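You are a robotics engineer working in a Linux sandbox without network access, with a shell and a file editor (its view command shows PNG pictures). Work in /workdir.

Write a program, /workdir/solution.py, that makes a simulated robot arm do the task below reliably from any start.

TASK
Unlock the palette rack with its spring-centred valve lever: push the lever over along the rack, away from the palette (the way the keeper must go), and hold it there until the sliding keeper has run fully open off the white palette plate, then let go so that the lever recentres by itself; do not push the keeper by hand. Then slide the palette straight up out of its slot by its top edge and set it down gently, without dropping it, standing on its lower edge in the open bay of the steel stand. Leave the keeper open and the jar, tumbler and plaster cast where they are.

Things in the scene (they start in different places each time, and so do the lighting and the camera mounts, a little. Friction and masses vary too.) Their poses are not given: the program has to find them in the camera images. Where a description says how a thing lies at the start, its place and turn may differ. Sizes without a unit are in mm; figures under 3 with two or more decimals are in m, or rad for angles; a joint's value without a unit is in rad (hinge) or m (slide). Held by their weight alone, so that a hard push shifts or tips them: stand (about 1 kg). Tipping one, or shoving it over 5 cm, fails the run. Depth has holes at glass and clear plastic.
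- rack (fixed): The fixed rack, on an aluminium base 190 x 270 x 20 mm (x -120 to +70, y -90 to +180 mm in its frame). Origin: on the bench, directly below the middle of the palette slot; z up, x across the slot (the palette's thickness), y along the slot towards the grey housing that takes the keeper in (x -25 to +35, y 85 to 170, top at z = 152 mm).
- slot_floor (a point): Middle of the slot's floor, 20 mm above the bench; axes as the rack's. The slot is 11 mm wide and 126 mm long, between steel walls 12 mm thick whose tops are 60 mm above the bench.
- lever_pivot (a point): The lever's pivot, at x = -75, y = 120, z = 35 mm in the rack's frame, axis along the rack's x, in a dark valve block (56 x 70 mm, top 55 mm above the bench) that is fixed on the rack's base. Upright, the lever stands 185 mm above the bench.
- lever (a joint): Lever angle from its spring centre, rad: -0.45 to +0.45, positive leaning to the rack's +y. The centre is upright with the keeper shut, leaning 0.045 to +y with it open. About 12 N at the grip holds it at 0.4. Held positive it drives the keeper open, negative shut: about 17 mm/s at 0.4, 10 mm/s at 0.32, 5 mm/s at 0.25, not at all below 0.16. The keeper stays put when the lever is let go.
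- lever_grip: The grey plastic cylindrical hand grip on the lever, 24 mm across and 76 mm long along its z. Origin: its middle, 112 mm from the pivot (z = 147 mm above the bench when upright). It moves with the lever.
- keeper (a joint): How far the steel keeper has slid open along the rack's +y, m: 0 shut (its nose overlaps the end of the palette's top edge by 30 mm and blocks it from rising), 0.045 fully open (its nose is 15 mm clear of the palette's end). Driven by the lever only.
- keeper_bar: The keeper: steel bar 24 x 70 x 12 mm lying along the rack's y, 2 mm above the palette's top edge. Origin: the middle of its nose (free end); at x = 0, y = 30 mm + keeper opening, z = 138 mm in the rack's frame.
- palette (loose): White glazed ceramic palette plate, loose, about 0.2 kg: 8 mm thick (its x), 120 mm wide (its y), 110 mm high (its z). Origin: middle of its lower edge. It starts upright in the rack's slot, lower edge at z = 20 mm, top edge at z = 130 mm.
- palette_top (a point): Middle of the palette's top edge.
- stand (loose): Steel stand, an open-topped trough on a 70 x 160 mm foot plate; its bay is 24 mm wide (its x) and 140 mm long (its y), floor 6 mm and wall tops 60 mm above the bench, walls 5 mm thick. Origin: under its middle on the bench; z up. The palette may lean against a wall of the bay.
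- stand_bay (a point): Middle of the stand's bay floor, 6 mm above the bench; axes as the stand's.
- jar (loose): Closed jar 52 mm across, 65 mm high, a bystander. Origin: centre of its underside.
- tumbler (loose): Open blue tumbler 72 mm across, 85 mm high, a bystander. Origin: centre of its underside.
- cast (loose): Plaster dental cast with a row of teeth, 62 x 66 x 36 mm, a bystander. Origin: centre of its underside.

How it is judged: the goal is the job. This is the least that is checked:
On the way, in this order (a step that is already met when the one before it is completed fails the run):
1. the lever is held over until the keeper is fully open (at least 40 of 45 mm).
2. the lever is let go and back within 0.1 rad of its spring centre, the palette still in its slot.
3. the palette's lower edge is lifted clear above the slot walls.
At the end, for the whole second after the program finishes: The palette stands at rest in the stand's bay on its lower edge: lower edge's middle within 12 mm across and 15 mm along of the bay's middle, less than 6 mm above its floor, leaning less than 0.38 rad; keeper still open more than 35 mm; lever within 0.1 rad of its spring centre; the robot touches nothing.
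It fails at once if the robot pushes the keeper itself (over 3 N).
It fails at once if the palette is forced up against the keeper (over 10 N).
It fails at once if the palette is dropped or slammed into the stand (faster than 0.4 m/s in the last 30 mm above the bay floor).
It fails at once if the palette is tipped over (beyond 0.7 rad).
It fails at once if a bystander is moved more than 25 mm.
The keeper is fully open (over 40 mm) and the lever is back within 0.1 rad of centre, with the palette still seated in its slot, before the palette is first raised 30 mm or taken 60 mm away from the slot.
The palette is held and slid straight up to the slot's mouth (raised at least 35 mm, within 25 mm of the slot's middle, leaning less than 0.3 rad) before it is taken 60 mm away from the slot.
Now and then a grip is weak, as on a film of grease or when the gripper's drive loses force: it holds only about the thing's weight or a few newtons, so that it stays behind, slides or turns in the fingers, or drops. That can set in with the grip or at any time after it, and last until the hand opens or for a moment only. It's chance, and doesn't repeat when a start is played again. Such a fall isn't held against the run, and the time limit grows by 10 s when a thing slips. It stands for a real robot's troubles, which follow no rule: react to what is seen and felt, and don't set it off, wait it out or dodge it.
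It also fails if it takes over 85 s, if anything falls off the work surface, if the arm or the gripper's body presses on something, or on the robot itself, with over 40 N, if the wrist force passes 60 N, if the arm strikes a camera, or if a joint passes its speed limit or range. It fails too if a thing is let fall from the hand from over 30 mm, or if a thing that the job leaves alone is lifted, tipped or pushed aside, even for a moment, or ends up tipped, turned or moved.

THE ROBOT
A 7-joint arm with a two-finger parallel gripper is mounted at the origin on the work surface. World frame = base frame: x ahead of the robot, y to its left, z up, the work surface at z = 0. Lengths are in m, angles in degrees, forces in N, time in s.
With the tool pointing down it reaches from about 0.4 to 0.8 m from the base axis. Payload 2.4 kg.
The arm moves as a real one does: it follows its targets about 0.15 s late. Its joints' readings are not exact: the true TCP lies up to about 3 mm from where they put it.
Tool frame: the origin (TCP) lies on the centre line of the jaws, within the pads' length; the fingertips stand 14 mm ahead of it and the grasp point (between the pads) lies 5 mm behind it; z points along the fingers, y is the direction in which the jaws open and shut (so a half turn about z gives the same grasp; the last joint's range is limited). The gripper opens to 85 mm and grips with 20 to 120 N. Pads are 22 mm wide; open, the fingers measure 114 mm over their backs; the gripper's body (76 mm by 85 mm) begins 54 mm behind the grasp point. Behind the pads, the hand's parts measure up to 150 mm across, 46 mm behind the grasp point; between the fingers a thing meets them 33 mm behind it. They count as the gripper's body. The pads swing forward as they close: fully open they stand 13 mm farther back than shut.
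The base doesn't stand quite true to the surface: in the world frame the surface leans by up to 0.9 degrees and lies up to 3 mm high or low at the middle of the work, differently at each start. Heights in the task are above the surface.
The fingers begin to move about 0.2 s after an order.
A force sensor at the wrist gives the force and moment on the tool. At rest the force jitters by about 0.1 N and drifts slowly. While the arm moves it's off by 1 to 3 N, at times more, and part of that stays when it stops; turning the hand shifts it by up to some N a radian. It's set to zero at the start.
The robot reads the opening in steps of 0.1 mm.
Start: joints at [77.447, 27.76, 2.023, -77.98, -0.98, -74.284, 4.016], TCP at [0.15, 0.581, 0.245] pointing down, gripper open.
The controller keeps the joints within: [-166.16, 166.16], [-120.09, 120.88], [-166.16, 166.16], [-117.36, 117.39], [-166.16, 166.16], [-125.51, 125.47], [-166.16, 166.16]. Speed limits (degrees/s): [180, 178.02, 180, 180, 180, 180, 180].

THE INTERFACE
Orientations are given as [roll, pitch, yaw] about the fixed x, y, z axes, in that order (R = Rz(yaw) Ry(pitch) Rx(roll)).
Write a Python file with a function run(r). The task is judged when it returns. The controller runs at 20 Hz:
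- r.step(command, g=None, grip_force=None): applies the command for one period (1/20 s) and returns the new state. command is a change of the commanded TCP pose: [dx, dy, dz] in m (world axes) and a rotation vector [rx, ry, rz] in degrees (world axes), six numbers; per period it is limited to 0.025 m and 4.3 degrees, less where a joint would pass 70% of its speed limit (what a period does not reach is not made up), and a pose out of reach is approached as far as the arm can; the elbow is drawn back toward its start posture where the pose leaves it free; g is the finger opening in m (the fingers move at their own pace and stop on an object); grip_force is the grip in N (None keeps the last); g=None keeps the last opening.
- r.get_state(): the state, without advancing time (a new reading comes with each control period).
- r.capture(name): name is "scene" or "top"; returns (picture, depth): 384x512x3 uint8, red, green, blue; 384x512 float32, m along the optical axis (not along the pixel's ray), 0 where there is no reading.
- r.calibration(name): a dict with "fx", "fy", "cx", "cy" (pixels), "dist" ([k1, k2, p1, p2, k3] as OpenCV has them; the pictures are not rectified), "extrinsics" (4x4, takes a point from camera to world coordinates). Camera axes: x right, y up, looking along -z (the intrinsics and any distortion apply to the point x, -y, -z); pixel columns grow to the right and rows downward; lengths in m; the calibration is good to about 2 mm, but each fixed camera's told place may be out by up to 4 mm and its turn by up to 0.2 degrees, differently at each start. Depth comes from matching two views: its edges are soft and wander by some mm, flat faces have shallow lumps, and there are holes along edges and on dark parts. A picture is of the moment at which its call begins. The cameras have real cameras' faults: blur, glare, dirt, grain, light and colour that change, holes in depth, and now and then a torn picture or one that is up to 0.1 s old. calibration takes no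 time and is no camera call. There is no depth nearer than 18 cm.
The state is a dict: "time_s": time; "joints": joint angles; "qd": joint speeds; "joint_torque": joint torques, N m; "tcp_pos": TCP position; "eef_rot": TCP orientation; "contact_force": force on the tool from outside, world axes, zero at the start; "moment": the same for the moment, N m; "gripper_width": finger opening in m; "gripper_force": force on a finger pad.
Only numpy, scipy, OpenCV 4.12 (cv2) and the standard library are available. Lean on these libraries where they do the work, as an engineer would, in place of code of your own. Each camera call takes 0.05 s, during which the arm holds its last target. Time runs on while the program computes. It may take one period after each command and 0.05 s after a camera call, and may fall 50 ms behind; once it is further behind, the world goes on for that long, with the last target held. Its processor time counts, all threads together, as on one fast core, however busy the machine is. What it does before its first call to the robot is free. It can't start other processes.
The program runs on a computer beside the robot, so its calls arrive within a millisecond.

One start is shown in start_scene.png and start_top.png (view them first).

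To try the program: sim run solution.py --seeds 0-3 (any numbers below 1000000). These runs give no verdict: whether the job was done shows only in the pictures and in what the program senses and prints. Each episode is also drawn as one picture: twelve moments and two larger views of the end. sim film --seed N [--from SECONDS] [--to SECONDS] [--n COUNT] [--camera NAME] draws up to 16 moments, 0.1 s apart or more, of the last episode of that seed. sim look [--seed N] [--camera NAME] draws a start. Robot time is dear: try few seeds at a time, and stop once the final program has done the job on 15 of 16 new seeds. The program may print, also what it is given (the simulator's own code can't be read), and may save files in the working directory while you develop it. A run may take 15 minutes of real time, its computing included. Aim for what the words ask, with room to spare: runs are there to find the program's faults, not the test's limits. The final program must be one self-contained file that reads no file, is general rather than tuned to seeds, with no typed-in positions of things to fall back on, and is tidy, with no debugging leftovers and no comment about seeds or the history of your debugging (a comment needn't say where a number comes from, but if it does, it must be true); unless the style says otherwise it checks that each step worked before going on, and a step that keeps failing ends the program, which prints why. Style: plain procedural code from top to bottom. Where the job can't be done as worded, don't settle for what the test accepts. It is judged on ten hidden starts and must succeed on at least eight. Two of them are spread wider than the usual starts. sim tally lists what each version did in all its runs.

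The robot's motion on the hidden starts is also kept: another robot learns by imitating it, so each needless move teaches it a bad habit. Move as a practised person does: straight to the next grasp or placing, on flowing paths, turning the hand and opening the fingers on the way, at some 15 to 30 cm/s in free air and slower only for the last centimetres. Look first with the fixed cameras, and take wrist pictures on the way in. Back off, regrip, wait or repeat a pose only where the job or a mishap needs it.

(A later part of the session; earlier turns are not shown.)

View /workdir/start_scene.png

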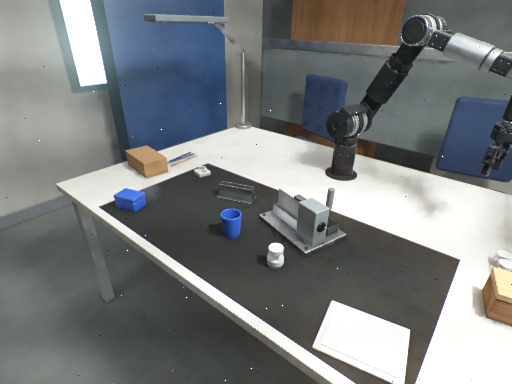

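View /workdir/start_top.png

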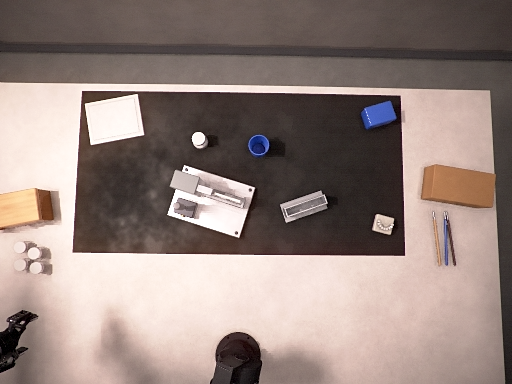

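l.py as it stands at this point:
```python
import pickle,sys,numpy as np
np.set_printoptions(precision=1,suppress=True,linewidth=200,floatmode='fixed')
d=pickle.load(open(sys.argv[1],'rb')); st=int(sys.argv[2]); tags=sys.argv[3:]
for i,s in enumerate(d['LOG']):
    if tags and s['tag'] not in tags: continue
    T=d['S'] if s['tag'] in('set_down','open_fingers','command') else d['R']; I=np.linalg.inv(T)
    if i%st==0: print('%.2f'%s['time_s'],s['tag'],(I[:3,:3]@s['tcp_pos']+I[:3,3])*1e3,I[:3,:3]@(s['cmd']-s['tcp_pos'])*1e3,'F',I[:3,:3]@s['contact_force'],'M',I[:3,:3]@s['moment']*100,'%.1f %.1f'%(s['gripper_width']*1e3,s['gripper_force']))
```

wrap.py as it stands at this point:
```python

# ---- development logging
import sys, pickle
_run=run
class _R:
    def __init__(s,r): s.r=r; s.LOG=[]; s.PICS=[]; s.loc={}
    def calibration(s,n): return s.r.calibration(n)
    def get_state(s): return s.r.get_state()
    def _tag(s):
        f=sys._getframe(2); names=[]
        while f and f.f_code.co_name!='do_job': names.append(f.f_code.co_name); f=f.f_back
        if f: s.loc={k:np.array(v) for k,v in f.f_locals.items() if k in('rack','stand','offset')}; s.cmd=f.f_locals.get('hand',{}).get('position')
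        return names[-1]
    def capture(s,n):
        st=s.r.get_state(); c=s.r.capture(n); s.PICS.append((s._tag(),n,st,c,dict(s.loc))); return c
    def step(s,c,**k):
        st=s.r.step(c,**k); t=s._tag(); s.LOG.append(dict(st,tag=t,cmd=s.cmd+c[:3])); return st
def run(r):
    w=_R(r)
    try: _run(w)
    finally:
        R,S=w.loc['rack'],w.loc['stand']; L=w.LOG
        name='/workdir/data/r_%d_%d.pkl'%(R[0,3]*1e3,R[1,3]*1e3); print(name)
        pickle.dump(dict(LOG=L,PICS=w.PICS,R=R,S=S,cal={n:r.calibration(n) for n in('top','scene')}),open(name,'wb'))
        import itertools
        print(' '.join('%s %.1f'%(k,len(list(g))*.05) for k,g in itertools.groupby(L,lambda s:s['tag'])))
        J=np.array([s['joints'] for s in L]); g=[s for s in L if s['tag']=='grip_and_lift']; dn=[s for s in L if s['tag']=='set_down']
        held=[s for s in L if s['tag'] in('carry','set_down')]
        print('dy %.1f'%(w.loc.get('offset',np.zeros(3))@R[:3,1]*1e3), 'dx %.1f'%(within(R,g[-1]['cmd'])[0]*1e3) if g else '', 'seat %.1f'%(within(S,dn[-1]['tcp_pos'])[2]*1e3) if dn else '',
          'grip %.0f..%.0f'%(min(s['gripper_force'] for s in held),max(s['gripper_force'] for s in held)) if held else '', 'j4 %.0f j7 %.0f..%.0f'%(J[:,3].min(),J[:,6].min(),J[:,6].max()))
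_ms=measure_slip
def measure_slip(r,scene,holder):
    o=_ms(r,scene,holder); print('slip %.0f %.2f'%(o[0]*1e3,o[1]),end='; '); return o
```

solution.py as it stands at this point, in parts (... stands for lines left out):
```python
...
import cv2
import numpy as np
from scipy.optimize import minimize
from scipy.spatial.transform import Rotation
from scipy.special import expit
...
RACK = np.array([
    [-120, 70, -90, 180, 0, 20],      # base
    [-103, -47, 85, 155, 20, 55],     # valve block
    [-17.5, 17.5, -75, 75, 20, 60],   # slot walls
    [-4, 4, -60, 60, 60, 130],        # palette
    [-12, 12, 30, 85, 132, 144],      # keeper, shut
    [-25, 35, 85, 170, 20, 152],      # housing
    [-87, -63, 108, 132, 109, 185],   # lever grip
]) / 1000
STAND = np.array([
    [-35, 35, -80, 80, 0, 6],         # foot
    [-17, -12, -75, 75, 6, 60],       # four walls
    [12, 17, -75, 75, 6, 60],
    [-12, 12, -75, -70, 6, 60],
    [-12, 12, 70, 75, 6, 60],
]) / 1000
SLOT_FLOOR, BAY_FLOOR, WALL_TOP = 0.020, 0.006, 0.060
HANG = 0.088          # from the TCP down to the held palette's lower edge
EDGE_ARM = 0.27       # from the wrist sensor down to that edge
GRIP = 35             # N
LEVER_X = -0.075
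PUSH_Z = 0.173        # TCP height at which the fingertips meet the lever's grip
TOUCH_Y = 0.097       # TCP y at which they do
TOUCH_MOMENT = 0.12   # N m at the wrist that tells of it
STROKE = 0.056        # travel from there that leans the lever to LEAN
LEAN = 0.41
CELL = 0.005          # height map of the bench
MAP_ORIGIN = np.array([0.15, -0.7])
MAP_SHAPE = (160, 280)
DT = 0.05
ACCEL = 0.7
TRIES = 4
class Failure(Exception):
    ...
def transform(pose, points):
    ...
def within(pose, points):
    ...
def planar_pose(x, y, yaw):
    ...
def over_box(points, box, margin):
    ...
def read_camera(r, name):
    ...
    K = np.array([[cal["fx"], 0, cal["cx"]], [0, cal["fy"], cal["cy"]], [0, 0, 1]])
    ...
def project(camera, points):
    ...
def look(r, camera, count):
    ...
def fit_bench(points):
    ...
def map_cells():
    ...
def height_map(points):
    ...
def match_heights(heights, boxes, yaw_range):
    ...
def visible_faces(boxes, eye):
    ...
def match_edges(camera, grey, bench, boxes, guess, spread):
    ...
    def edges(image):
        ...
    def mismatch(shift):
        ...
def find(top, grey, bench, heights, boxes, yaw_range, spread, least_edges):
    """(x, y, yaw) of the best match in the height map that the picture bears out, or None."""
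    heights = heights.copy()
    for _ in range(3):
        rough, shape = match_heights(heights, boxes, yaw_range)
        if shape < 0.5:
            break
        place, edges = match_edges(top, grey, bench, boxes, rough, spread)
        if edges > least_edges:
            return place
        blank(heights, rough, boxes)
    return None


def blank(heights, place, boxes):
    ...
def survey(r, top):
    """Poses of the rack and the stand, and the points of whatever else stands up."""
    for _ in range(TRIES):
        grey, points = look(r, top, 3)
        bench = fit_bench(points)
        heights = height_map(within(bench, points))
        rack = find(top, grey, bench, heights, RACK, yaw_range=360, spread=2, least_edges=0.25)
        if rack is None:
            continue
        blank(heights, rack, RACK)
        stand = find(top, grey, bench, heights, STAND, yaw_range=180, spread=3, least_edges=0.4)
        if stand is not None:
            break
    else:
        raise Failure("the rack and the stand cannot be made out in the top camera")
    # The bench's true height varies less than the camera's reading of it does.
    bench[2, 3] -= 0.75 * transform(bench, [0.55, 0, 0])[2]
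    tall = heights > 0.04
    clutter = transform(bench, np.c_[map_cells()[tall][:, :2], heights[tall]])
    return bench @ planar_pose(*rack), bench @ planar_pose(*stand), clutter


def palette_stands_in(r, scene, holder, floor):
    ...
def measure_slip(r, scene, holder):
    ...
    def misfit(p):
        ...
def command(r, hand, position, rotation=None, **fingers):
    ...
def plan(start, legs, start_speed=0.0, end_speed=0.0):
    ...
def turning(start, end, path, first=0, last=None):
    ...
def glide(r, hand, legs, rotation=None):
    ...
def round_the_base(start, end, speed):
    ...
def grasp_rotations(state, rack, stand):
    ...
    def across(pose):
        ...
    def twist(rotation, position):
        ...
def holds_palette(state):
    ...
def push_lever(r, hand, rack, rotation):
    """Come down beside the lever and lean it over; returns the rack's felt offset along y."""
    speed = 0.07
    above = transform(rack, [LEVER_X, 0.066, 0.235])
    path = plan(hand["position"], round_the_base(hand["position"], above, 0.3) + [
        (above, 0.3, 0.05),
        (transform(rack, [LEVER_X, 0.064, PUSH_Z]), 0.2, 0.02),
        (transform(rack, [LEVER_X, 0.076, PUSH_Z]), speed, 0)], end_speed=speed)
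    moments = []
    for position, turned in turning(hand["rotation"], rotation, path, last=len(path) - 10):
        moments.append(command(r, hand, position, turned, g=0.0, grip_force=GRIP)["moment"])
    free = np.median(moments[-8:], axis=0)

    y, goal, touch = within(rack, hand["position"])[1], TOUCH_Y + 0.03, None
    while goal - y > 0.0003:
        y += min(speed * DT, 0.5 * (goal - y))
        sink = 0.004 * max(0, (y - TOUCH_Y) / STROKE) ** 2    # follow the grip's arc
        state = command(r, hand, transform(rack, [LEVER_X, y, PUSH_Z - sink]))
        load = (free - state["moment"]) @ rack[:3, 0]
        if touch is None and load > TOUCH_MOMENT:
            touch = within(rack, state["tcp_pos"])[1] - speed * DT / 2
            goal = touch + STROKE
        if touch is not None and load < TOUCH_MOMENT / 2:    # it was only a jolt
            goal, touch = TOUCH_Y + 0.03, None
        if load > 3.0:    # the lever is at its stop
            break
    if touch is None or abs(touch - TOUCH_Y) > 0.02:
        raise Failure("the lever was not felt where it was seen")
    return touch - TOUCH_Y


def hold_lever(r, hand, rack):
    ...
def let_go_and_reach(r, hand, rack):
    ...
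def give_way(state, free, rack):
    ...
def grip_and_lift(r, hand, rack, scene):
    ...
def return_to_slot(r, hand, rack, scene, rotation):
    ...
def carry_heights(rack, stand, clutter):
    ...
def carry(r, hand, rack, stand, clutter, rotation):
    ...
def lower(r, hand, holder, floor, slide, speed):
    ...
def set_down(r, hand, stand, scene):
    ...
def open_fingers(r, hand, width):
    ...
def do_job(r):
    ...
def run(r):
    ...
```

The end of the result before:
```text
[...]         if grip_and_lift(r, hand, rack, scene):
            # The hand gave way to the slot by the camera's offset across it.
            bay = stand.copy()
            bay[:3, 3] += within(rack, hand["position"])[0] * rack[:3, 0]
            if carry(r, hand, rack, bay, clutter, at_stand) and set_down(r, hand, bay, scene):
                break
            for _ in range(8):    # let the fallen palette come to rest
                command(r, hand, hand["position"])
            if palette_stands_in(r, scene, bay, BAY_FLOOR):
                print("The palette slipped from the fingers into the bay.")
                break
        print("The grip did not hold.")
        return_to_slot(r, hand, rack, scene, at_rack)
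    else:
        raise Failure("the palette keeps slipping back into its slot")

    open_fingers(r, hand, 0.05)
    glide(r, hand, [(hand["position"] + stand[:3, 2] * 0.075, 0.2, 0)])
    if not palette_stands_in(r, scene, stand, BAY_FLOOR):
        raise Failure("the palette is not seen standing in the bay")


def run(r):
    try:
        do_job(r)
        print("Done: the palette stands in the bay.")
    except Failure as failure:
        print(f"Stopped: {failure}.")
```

```bash
cd /workdir; python - <<'E'
s=open('solution.py').read()
a='''        if load > 3.0:    # the lever is at its stop
'''
assert a in s
s=s.replace(a,a+'''            command(r, hand, state["tcp_pos"])
''').replace('least_edges=0.25','least_edges=0.2').replace('if shape < 0.5:','if shape < 0.55:')
open('solution.py','w').write(s)
w=open('wrap.py').read()
w=w.replace("    finally:\n","    finally:\n        w.PICS.append(('end','top',r.get_state(),r.capture('top'),w.loc)); w.PICS.append(('end','scene',r.get_state(),r.capture('scene'),w.loc))\n")
w=w.replace("        import itertools\n","        import itertools\n        h=np.array([s['gripper_force'] for s in L if s['tag']=='hold_lever']); print('keeper still for %.2f s'%((len(h)-np.nonzero(h>h[-1]+.025)[0].max())*.05),end='; ')\n")
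open('wrap.py','w').write(w)
E
mv data/r_* old; cat solution.py wrap.py > dev.py; sim run dev.py --seeds 107,110,112,124,209,215,205,111 | grep -v -e printed | sed 's/(forces.*limit)//'
cat > v4.py <<'E'
import pickle,glob,types
from solution import *
T=[];U=[]
for f in sorted(glob.glob('data/r_*')):
    d=pickle.load(open(f,'rb')); r=types.SimpleNamespace(calibration=lambda n:d['cal'][n])
    R0=[p for p in d['PICS'] if p[0]=='end'][0][4]; R=R0['rack'].copy(); R[:3,3]-=R0['offset']
    for p,L,c3,hw in((d['PICS'][-2],T,transform(R,[[-.02,.07,.14]]),25),(d['PICS'][-1],U,transform(d['S'],[[0,0,.07]]),36)):
        cam=read_camera(r,p[1]); c=project(cam,c3)[0].astype(int); k=400/2/hw
        a=cv2.resize(p[3][0][c[1]-hw:c[1]+hw,c[0]-hw:c[0]+hw,::-1],(400,400),interpolation=cv2.INTER_CUBIC)
        if L is T:
            for x in(-1,1):
                q=project(cam,transform(R,[[x*.014,.075,.144],[x*.025,.075,.144]])); cv2.polylines(a,[np.rint((q-c+hw+.5)*k).astype(np.int32)],False,(0,0,255),2)
        L.append(a)
cv2.imwrite('a.png',np.vstack([np.hstack(x) for x in(T[:4],T[4:8],U[:4],U[4:8])]))
E
python v4.py
```

View /workdir/a.png

```text
seed 107: ran (19.27 s, 0.92 s of it while the program computed)
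  peaks : {'wrist_N': 13.82, 'joint_speed': 0.31}
    slip 1 0.11; slip -3 -0.01; Done: the palette stands in the bay.
    /workdir/data/r_497_152.pkl
    keeper still for 1.35 s; push_lever 5.2 hold_lever 2.6 let_go_and_reach 1.7 grip_and_lift 1.2 carry 2.2 set_down 2.5 open_fingers 0.5 glide 0.7
    dy 5.6 dx -0.0 seat 92.2 grip 38..40 j4 -102 j7 4..120
seed 110: ran (19.74 s, 0.84 s of it while the program computed)
  peaks : {'wrist_N': 11.89, 'joint_speed': 0.25}
    slip 0 -0.08; slip 2 -0.08; Done: the palette stands in the bay.
    /workdir/data/r_467_-267.pkl
    keeper still for 0.95 s; push_lever 5.0 hold_lever 2.6 let_go_and_reach 1.7 grip_and_lift 1.6 carry 2.8 set_down 2.4 open_fingers 0.5 glide 0.7
    dy -1.1 dx 5.5 seat 93.7 grip 34..37 j4 -112 j7 -123..4
seed 112: ran (17.87 s, 0.92 s of it while the program computed)
  peaks : {'wrist_N': 17.29, 'joint_speed': 0.21}
    slip 2 -0.02; slip -2 0.05; Done: the palette stands in the bay.
    /workdir/data/r_589_205.pkl
    keeper still for 0.95 s; push_lever 3.6 hold_lever 3.2 let_go_and_reach 1.7 grip_and_lift 1.2 carry 2.1 set_down 2.2 open_fingers 0.5 glide 0.7
    dy -0.7 dx 1.4 seat 96.7 grip 38..42 j4 -114 j7 -99..4
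seed 124: ran (18.55 s, 0.85 s of it while the program computed)
  peaks : {'wrist_N': 21.59, 'joint_speed': 0.3}
    slip 3 0.02; slip 0 -0.02; Done: the palette stands in the bay.
    /workdir/data/r_575_-67.pkl
    keeper still for 1.05 s; push_lever 4.4 hold_lever 2.7 let_go_and_reach 1.7 grip_and_lift 1.5 carry 2.1 set_down 2.6 open_fingers 0.5 glide 0.7
    dy 2.6 dx -8.9 seat 92.0 grip 25..26 j4 -105 j7 -104..4
seed 209: ran (19.27 s, 0.97 s of it while the program computed)
  peaks : {'wrist_N': 12.92, 'joint_speed': 0.2}
    slip -10 -0.00; slip -10 0.03; Done: the palette stands in the bay.
    /workdir/data/r_643_-114.pkl
    keeper still for 1.25 s; push_lever 4.7 hold_lever 2.6 let_go_and_reach 1.7 grip_and_lift 1.2 carry 3.0 set_down 2.2 open_fingers 0.5 glide 0.7
    dy 6.1 dx -0.2 seat 95.7 grip 39..41 j4 -105 j7 -80..4
seed 215: ran (19.52 s, 0.87 s of it while the program computed)
  peaks : {'wrist_N': 12.09, 'joint_speed': 0.27}
    slip -1 -0.01; slip 4 -0.10; Done: the palette stands in the bay.
    /workdir/data/r_698_142.pkl
    keeper still for 2.00 s; push_lever 4.0 hold_lever 4.0 let_go_and_reach 1.7 grip_and_lift 1.2 carry 2.5 set_down 2.4 open_fingers 0.5 glide 0.7
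    dy -0.8 dx 0.2 seat 95.4 grip 37..39 j4 -89 j7 -121..4
seed 205: ran (17.29 s, 0.89 s of it while the program computed)
  peaks : {'wrist_N': 11.85, 'joint_speed': 0.22}
    slip -3 -0.09; slip 2 -0.08; Done: the palette stands in the bay.
    /workdir/data/r_562_36.pkl
    keeper still for 1.20 s; push_lever 4.0 hold_lever 2.7 let_go_and_reach 1.7 grip_and_lift 1.2 carry 1.6 set_down 2.4 open_fingers 0.5 glide 0.7
    dy -1.1 dx 0.3 seat 94.2 grip 37..38 j4 -99 j7 -85..4
seed 111: ran (19.09 s, 0.89 s of it while the program computed)
  peaks : {'wrist_N': 12.1, 'joint_speed': 0.27}
    slip -6 0.08; slip -5 -0.02; Done: the palette stands in the bay.
    /workdir/data/r_642_65.pkl
    keeper still for 1.25 s; push_lever 5.1 hold_lever 2.6 let_go_and_reach 1.7 grip_and_lift 1.2 carry 2.2 set_down 2.5 open_fingers 0.5 glide 0.7
    dy 5.6 dx -0.0 seat 93.5 grip 37..39 j4 -92 j7 4..108
seed 107 drawn, picture: /workdir/pics/film_145_107.png
seed 110 drawn, picture: /workdir/pics/film_145_110.png
seed 111 drawn, picture: /workdir/pics/film_145_111.png
seed 112 drawn, picture: /workdir/pics/film_145_112.png
seed 124 drawn, picture: /workdir/pics/film_145_124.png
seed 205 drawn, picture: /workdir/pics/film_145_205.png
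seed 209 drawn, picture: /workdir/pics/film_145_209.png
seed 215 drawn, picture: /workdir/pics/film_145_215.png
8 run
```

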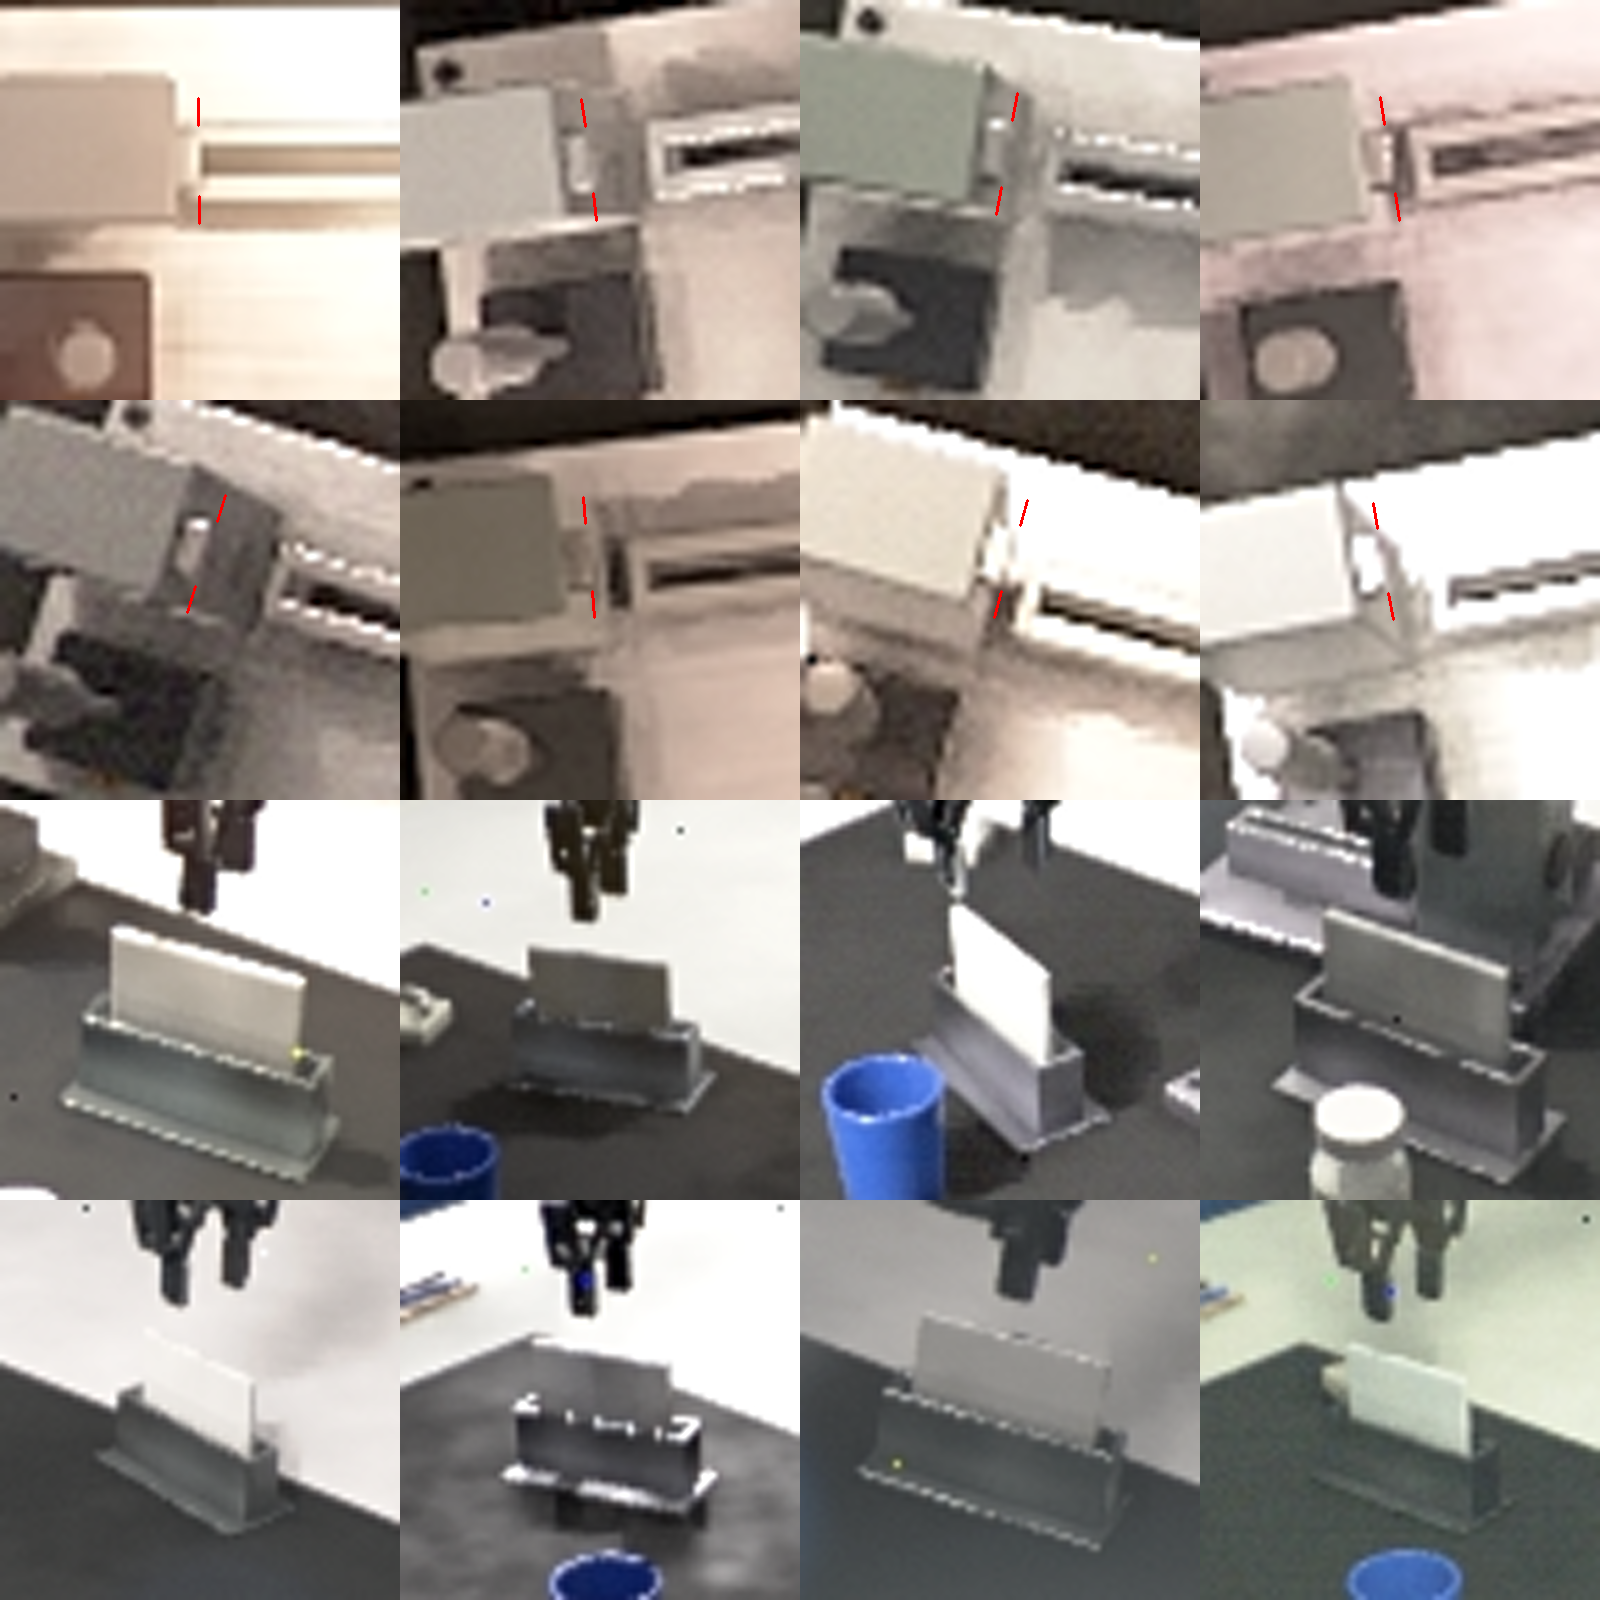

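```bash
cd /workdir; python l.py data/r_575_-67.pkl 3 push_lever hold_lever | tail -28 | head -14; python l.py data/r_575_-67.pkl 1 grip_and_lift;  python l.py data/r_467_-267.pkl 4 hold_lever | head -4; python l.py data/r_698_142.pkl 4 hold_lever
```

```text
3.90 push_lever [-75.0  62.4 201.6] [ -0.0   1.4 -22.2] F [0.6 0.4 0.1] M [-3.6 -2.0  1.0] 0.0 0.0
4.05 push_lever [-75.8  64.9 181.4] [ 0.8  8.5 -8.4] F [0.2 0.6 0.1] M [-4.1  0.6  3.0] 0.0 0.0
4.20 push_lever [-75.3  74.1 174.2] [ 0.3  9.9 -1.2] F [0.2 1.0 0.1] M [-3.1 -2.1  4.8] 0.0 0.0
4.35 push_lever [-74.7  84.8 173.3] [-0.3  9.6 -0.3] F [0.1 0.4 0.4] M [-1.6 -1.0  2.5] 0.0 0.0
4.50 push_lever [-74.7  95.5 173.5] [-0.3  9.5 -0.6] F [-0.2 -0.1  0.3] M [-9.7 -0.2  3.0] 0.0 0.3
4.65 push_lever [-74.6 105.3 173.6] [-0.4 10.1 -1.1] F [-0.2 -1.7  2.4] M [-43.0   0.1   3.7] 0.0 1.2
4.80 push_lever [-74.5 115.5 173.2] [-0.5 10.4 -1.4] F [-0.7 -3.1  3.4] M [-68.1   1.6   3.8] -0.0 2.1
4.95 push_lever [-74.6 125.9 172.2] [-0.4 10.5 -1.5] F [ 0.3 -4.8  2.1] M [-103.5   -4.7    3.8] -0.0 2.9
5.10 push_lever [-74.8 135.8 170.9] [-0.2 11.1 -1.4] F [ 0.6 -7.4 -0.7] M [-149.8  -21.1    3.4] -0.0 3.6
5.25 push_lever [-75.0 144.8 169.2] [ 0.0  7.5 -0.5] F [ 1.5 -9.3 -4.3] M [-201.0  -40.7    5.4] -0.0 4.1
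5.40 hold_lever [-74.9 149.4 168.7] [-0.1  3.4 -0.1] F [  1.7 -10.1  -4.0] M [-214.2  -39.1    6.9] -0.0 4.3
5.55 hold_lever [-75.0 150.8 168.4] [-0.0  2.0  0.3] F [  2.2 -10.5  -4.9] M [-225.8  -49.5    5.1] -0.0 4.4
5.70 hold_lever [-75.0 151.1 168.3] [0.0 1.8 0.4] F [  2.2 -10.8  -5.0] M [-225.6  -52.2    5.4] -0.0 4.4
5.85 hold_lever [-75.0 151.1 168.3] [-0.0  1.7  0.3] F [  2.2 -10.5  -4.0] M [-218.1  -50.7    6.7] -0.0 4.4
9.75 grip_and_lift [ -0.1   0.9 112.6] [ 0.1 -0.9 -4.6] F [ 0.3  0.1 -0.8] M [-1.1  2.4  2.0] 40.0 0.0
9.80 grip_and_lift [ -0.2   0.9 110.2] [ 0.2 -0.9 -2.2] F [-0.1  0.4 -0.6] M [-3.0 -1.8  1.7] 40.0 0.0
9.85 grip_and_lift [ -0.1   0.7 109.2] [ 0.1 -0.7 -1.2] F [-0.1  0.6 -0.2] M [-2.3 -1.5  1.5] 40.0 0.0
9.90 grip_and_lift [  0.2   0.6 108.9] [-0.2 -0.6 -0.9] F [0.1 0.6 0.1] M [-3.3 -0.1  2.4] 40.0 0.0
9.95 grip_and_lift [  0.4   0.4 108.7] [-0.4 -0.4 -0.7] F [-0.1  0.5 -0.1] M [-2.4 -1.0  2.4] 34.0 0.0
10.00 grip_and_lift [  0.3   0.4 108.5] [-0.3 -0.4 -0.5] F [-0.4  0.3  1.9] M [-2.1 38.1  0.6] 26.8 1.3
10.05 grip_and_lift [  0.2   0.3 108.3] [-0.2 -0.3 -0.3] F [-3.4  1.0  2.1] M [-0.8 42.2  1.4] 19.2 0.8
10.10 grip_and_lift [ -2.2   0.3 108.2] [ 1.9 -0.3 -0.2] F [-14.9   2.7  15.8] M [ 44.3 287.7  -0.9] 11.8 7.7
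10.15 grip_and_lift [ -4.4   0.1 108.3] [ 2.9 -0.1 -0.3] F [-13.9   3.5  17.7] M [ 62.5 350.5  -2.9] 8.3 34.4
10.20 grip_and_lift [ -5.1  -0.0 108.3] [ 2.3  0.0 -0.3] F [-13.1   2.5  15.1] M [ 40.4 315.0  -0.1] 8.0 34.3
10.25 grip_and_lift [ -5.4  -0.1 108.3] [ 1.5  0.1 -0.3] F [-11.9   2.7  14.3] M [ 40.2 286.4  -3.1] 7.8 34.2
10.30 grip_and_lift [ -5.8  -0.1 108.3] [ 0.7  0.1 -0.3] F [-10.5   2.4  12.9] M [ 30.5 252.6  -2.3] 7.7 34.2
10.35 grip_and_lift [ -6.9  -0.2 107.8] [0.6 0.2 0.2] F [-8.0  0.9  3.7] M [  0.1 177.5  -1.9] 7.5 29.2
10.40 grip_and_lift [ -7.2  -0.2 107.3] [-0.0  0.2  0.7] F [-5.8  0.5  3.5] M [ -3.8 131.5  -1.3] 7.5 29.5
10.45 grip_and_lift [ -7.4  -0.2 107.3] [-0.4  0.2  0.7] F [-3.6  0.1  0.2] M [-11.5  83.2  -3.0] 7.5 29.1
10.50 grip_and_lift [ -7.6  -0.2 107.3] [-0.5  0.2  0.7] F [-2.3  0.1 -1.1] M [-7.8 52.4 -2.5] 7.5 28.9
10.55 grip_and_lift [ -7.8   0.0 107.4] [-0.5 -0.0  1.2] F [-1.7  0.6 -1.8] M [-10.5  39.5  -3.3] 7.5 28.8
10.60 grip_and_lift [ -7.9   0.3 107.6] [-0.5 -0.3  2.2] F [-1.5  0.8 -2.0] M [-5.0 29.4 -1.5] 7.5 28.8
10.65 grip_and_lift [ -8.0   0.4 108.1] [-0.5 -0.4  3.5] F [-1.8  0.7 -2.4] M [ 0.1 35.7 -4.9] 7.5 28.7
10.70 grip_and_lift [ -8.0   0.4 109.0] [-0.7 -0.4  5.0] F [-2.2  0.5 -2.4] M [-1.2 49.7 -8.1] 7.5 28.6
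10.75 grip_and_lift [ -8.2   0.4 110.3] [-0.6 -0.4  6.7] F [-1.5  0.3 -2.0] M [-2.5 19.1 -1.6] 7.5 28.7
10.80 grip_and_lift [ -8.6   0.5 112.0] [-0.3 -0.5  8.6] F [-0.5  0.7 -2.1] M [-2.3 -0.6  3.9] 7.7 27.5
10.85 grip_and_lift [ -9.0   0.7 114.5] [ 0.1 -0.7 10.1] F [ 0.2  0.8 -2.0] M [ 1.1  1.7 -0.1] 7.7 25.8
10.90 grip_and_lift [ -9.2   0.7 117.7] [ 0.3 -0.7 10.9] F [ 0.0  0.7 -1.6] M [-1.3  0.2  1.4] 7.7 25.6
10.95 grip_and_lift [ -9.0   0.6 121.6] [ 0.1 -0.6 11.0] F [-0.1  1.5 -2.0] M [-1.9 -1.6  2.6] 7.7 25.5
11.00 grip_and_lift [ -8.8   0.5 125.7] [-0.2 -0.5 10.9] F [-0.1  1.0 -1.7] M [ 0.1 -2.3  2.4] 7.7 25.5
11.05 grip_and_lift [ -8.6   0.4 129.8] [-0.3 -0.4 10.8] F [-0.4  0.7 -2.1] M [-2.2 -1.5  2.4] 7.7 25.5
11.10 grip_and_lift [ -8.5   0.4 133.9] [-0.4 -0.4 10.7] F [-0.3  1.1 -2.0] M [-4.7 -1.0  4.3] 7.7 25.5
11.15 grip_and_lift [ -8.5   0.4 138.0] [-0.4 -0.4 10.6] F [ 0.2  0.3 -2.0] M [-2.2 -0.6  2.5] 7.7 25.5
11.20 grip_and_lift [ -8.6   0.3 141.9] [-0.4 -0.3 10.7] F [ 0.3  0.1 -2.1] M [-2.4  1.5  0.4] 7.7 25.5
6.04 hold_lever [-75.4 150.3 168.9] [0.4 2.6 0.3] F [  0.9 -10.7  -4.5] M [-215.2  -11.5   -6.1] 0.0 4.2
6.24 hold_lever [-75.5 150.6 168.8] [0.5 2.2 0.4] F [  1.0 -10.7  -4.4] M [-214.7  -11.1   -7.3] 0.0 4.1
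6.44 hold_lever [-75.5 150.6 168.8] [0.5 2.2 0.4] F [  0.9 -10.6  -4.4] M [-213.2  -10.9   -7.3] 0.0 4.1
6.64 hold_lever [-75.5 150.6 168.8] [0.5 2.2 0.4] F [  1.0 -10.6  -4.3] M [-211.5  -12.0   -5.8] 0.0 4.1
5.27 hold_lever [-74.9 148.5 168.9] [-0.1  4.3  0.2] F [ -0.4 -11.1  -3.1] M [-209.2   -2.5   -2.5] 0.0 4.3
5.47 hold_lever [-74.9 149.4 168.9] [-0.1  3.4  0.3] F [ -0.5 -11.5  -4.3] M [-219.1   -2.5   -1.1] 0.0 4.3
5.67 hold_lever [-74.8 149.8 168.8] [-0.2  3.0  0.4] F [ -1.0 -11.3  -3.9] M [-216.3    6.7   -0.4] 0.0 4.3
5.87 hold_lever [-74.7 149.9 168.7] [-0.3  2.9  0.4] F [ -1.2 -11.2  -3.7] M [-214.3    7.9   -1.3] 0.0 4.3
6.07 hold_lever [-74.7 150.0 168.6] [-0.3  2.8  0.5] F [ -1.7 -11.0  -3.4] M [-211.7   15.6    0.8] 0.0 4.2
6.27 hold_lever [-74.6 150.2 168.6] [-0.4  2.6  0.6] F [ -1.7 -11.1  -3.1] M [-206.0   18.8   -1.5] 0.0 4.3
6.47 hold_lever [-74.6 150.4 168.4] [-0.4  2.4  0.7] F [ -1.8 -10.7  -2.0] M [-198.6   17.2   -1.7] 0.0 4.3
6.67 hold_lever [-74.6 150.5 168.4] [-0.4  2.3  0.8] F [ -1.7 -10.6  -2.0] M [-195.9   16.0   -2.0] 0.0 4.2
6.87 hold_lever [-74.6 150.5 168.4] [-0.4  2.3  0.8] F [ -1.5 -10.4  -2.0] M [-195.2   14.3    0.4] 0.0 4.2
7.07 hold_lever [-74.7 150.5 168.4] [-0.3  2.3  0.8] F [ -1.5 -10.4  -2.0] M [-193.5   14.9    0.3] 0.0 4.2
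7.27 hold_lever [-74.7 150.6 168.4] [-0.3  2.3  0.8] F [ -1.5 -10.3  -2.1] M [-195.7   12.9   -0.2] 0.0 4.1
7.47 hold_lever [-74.7 150.6 168.4] [-0.3  2.2  0.8] F [ -1.6 -10.3  -2.2] M [-193.7   13.3   -1.4] 0.0 4.1
7.67 hold_lever [-74.7 150.6 168.4] [-0.3  2.3  0.8] F [ -1.4 -10.3  -2.2] M [-194.9   11.7   -0.2] 0.0 4.1
7.87 hold_lever [-74.7 150.5 168.4] [-0.3  2.3  0.8] F [ -1.3 -10.3  -2.2] M [-194.7   10.8    1.7] 0.0 4.1
8.07 hold_lever [-74.7 150.5 168.4] [-0.3  2.3  0.8] F [ -1.4 -10.3  -2.2] M [-195.3   10.1   -0.2] 0.0 4.1
8.27 hold_lever [-74.7 150.5 168.4] [-0.3  2.3  0.8] F [ -1.3 -10.2  -2.3] M [-192.9   10.7   -0.3] 0.0 4.1
8.47 hold_lever [-74.7 150.5 168.4] [-0.3  2.3  0.8] F [ -1.3 -10.3  -2.3] M [-192.6   10.0   -0.9] 0.0 4.1
8.67 hold_lever [-74.7 150.5 168.4] [-0.3  2.3  0.8] F [ -1.3 -10.3  -2.1] M [-193.3   11.9    1.1] 0.0 4.1
8.87 hold_lever [-74.7 150.5 168.4] [-0.3  2.3  0.8] F [ -1.4 -10.3  -2.2] M [-191.9   10.7   -0.4] 0.0 4.1
```

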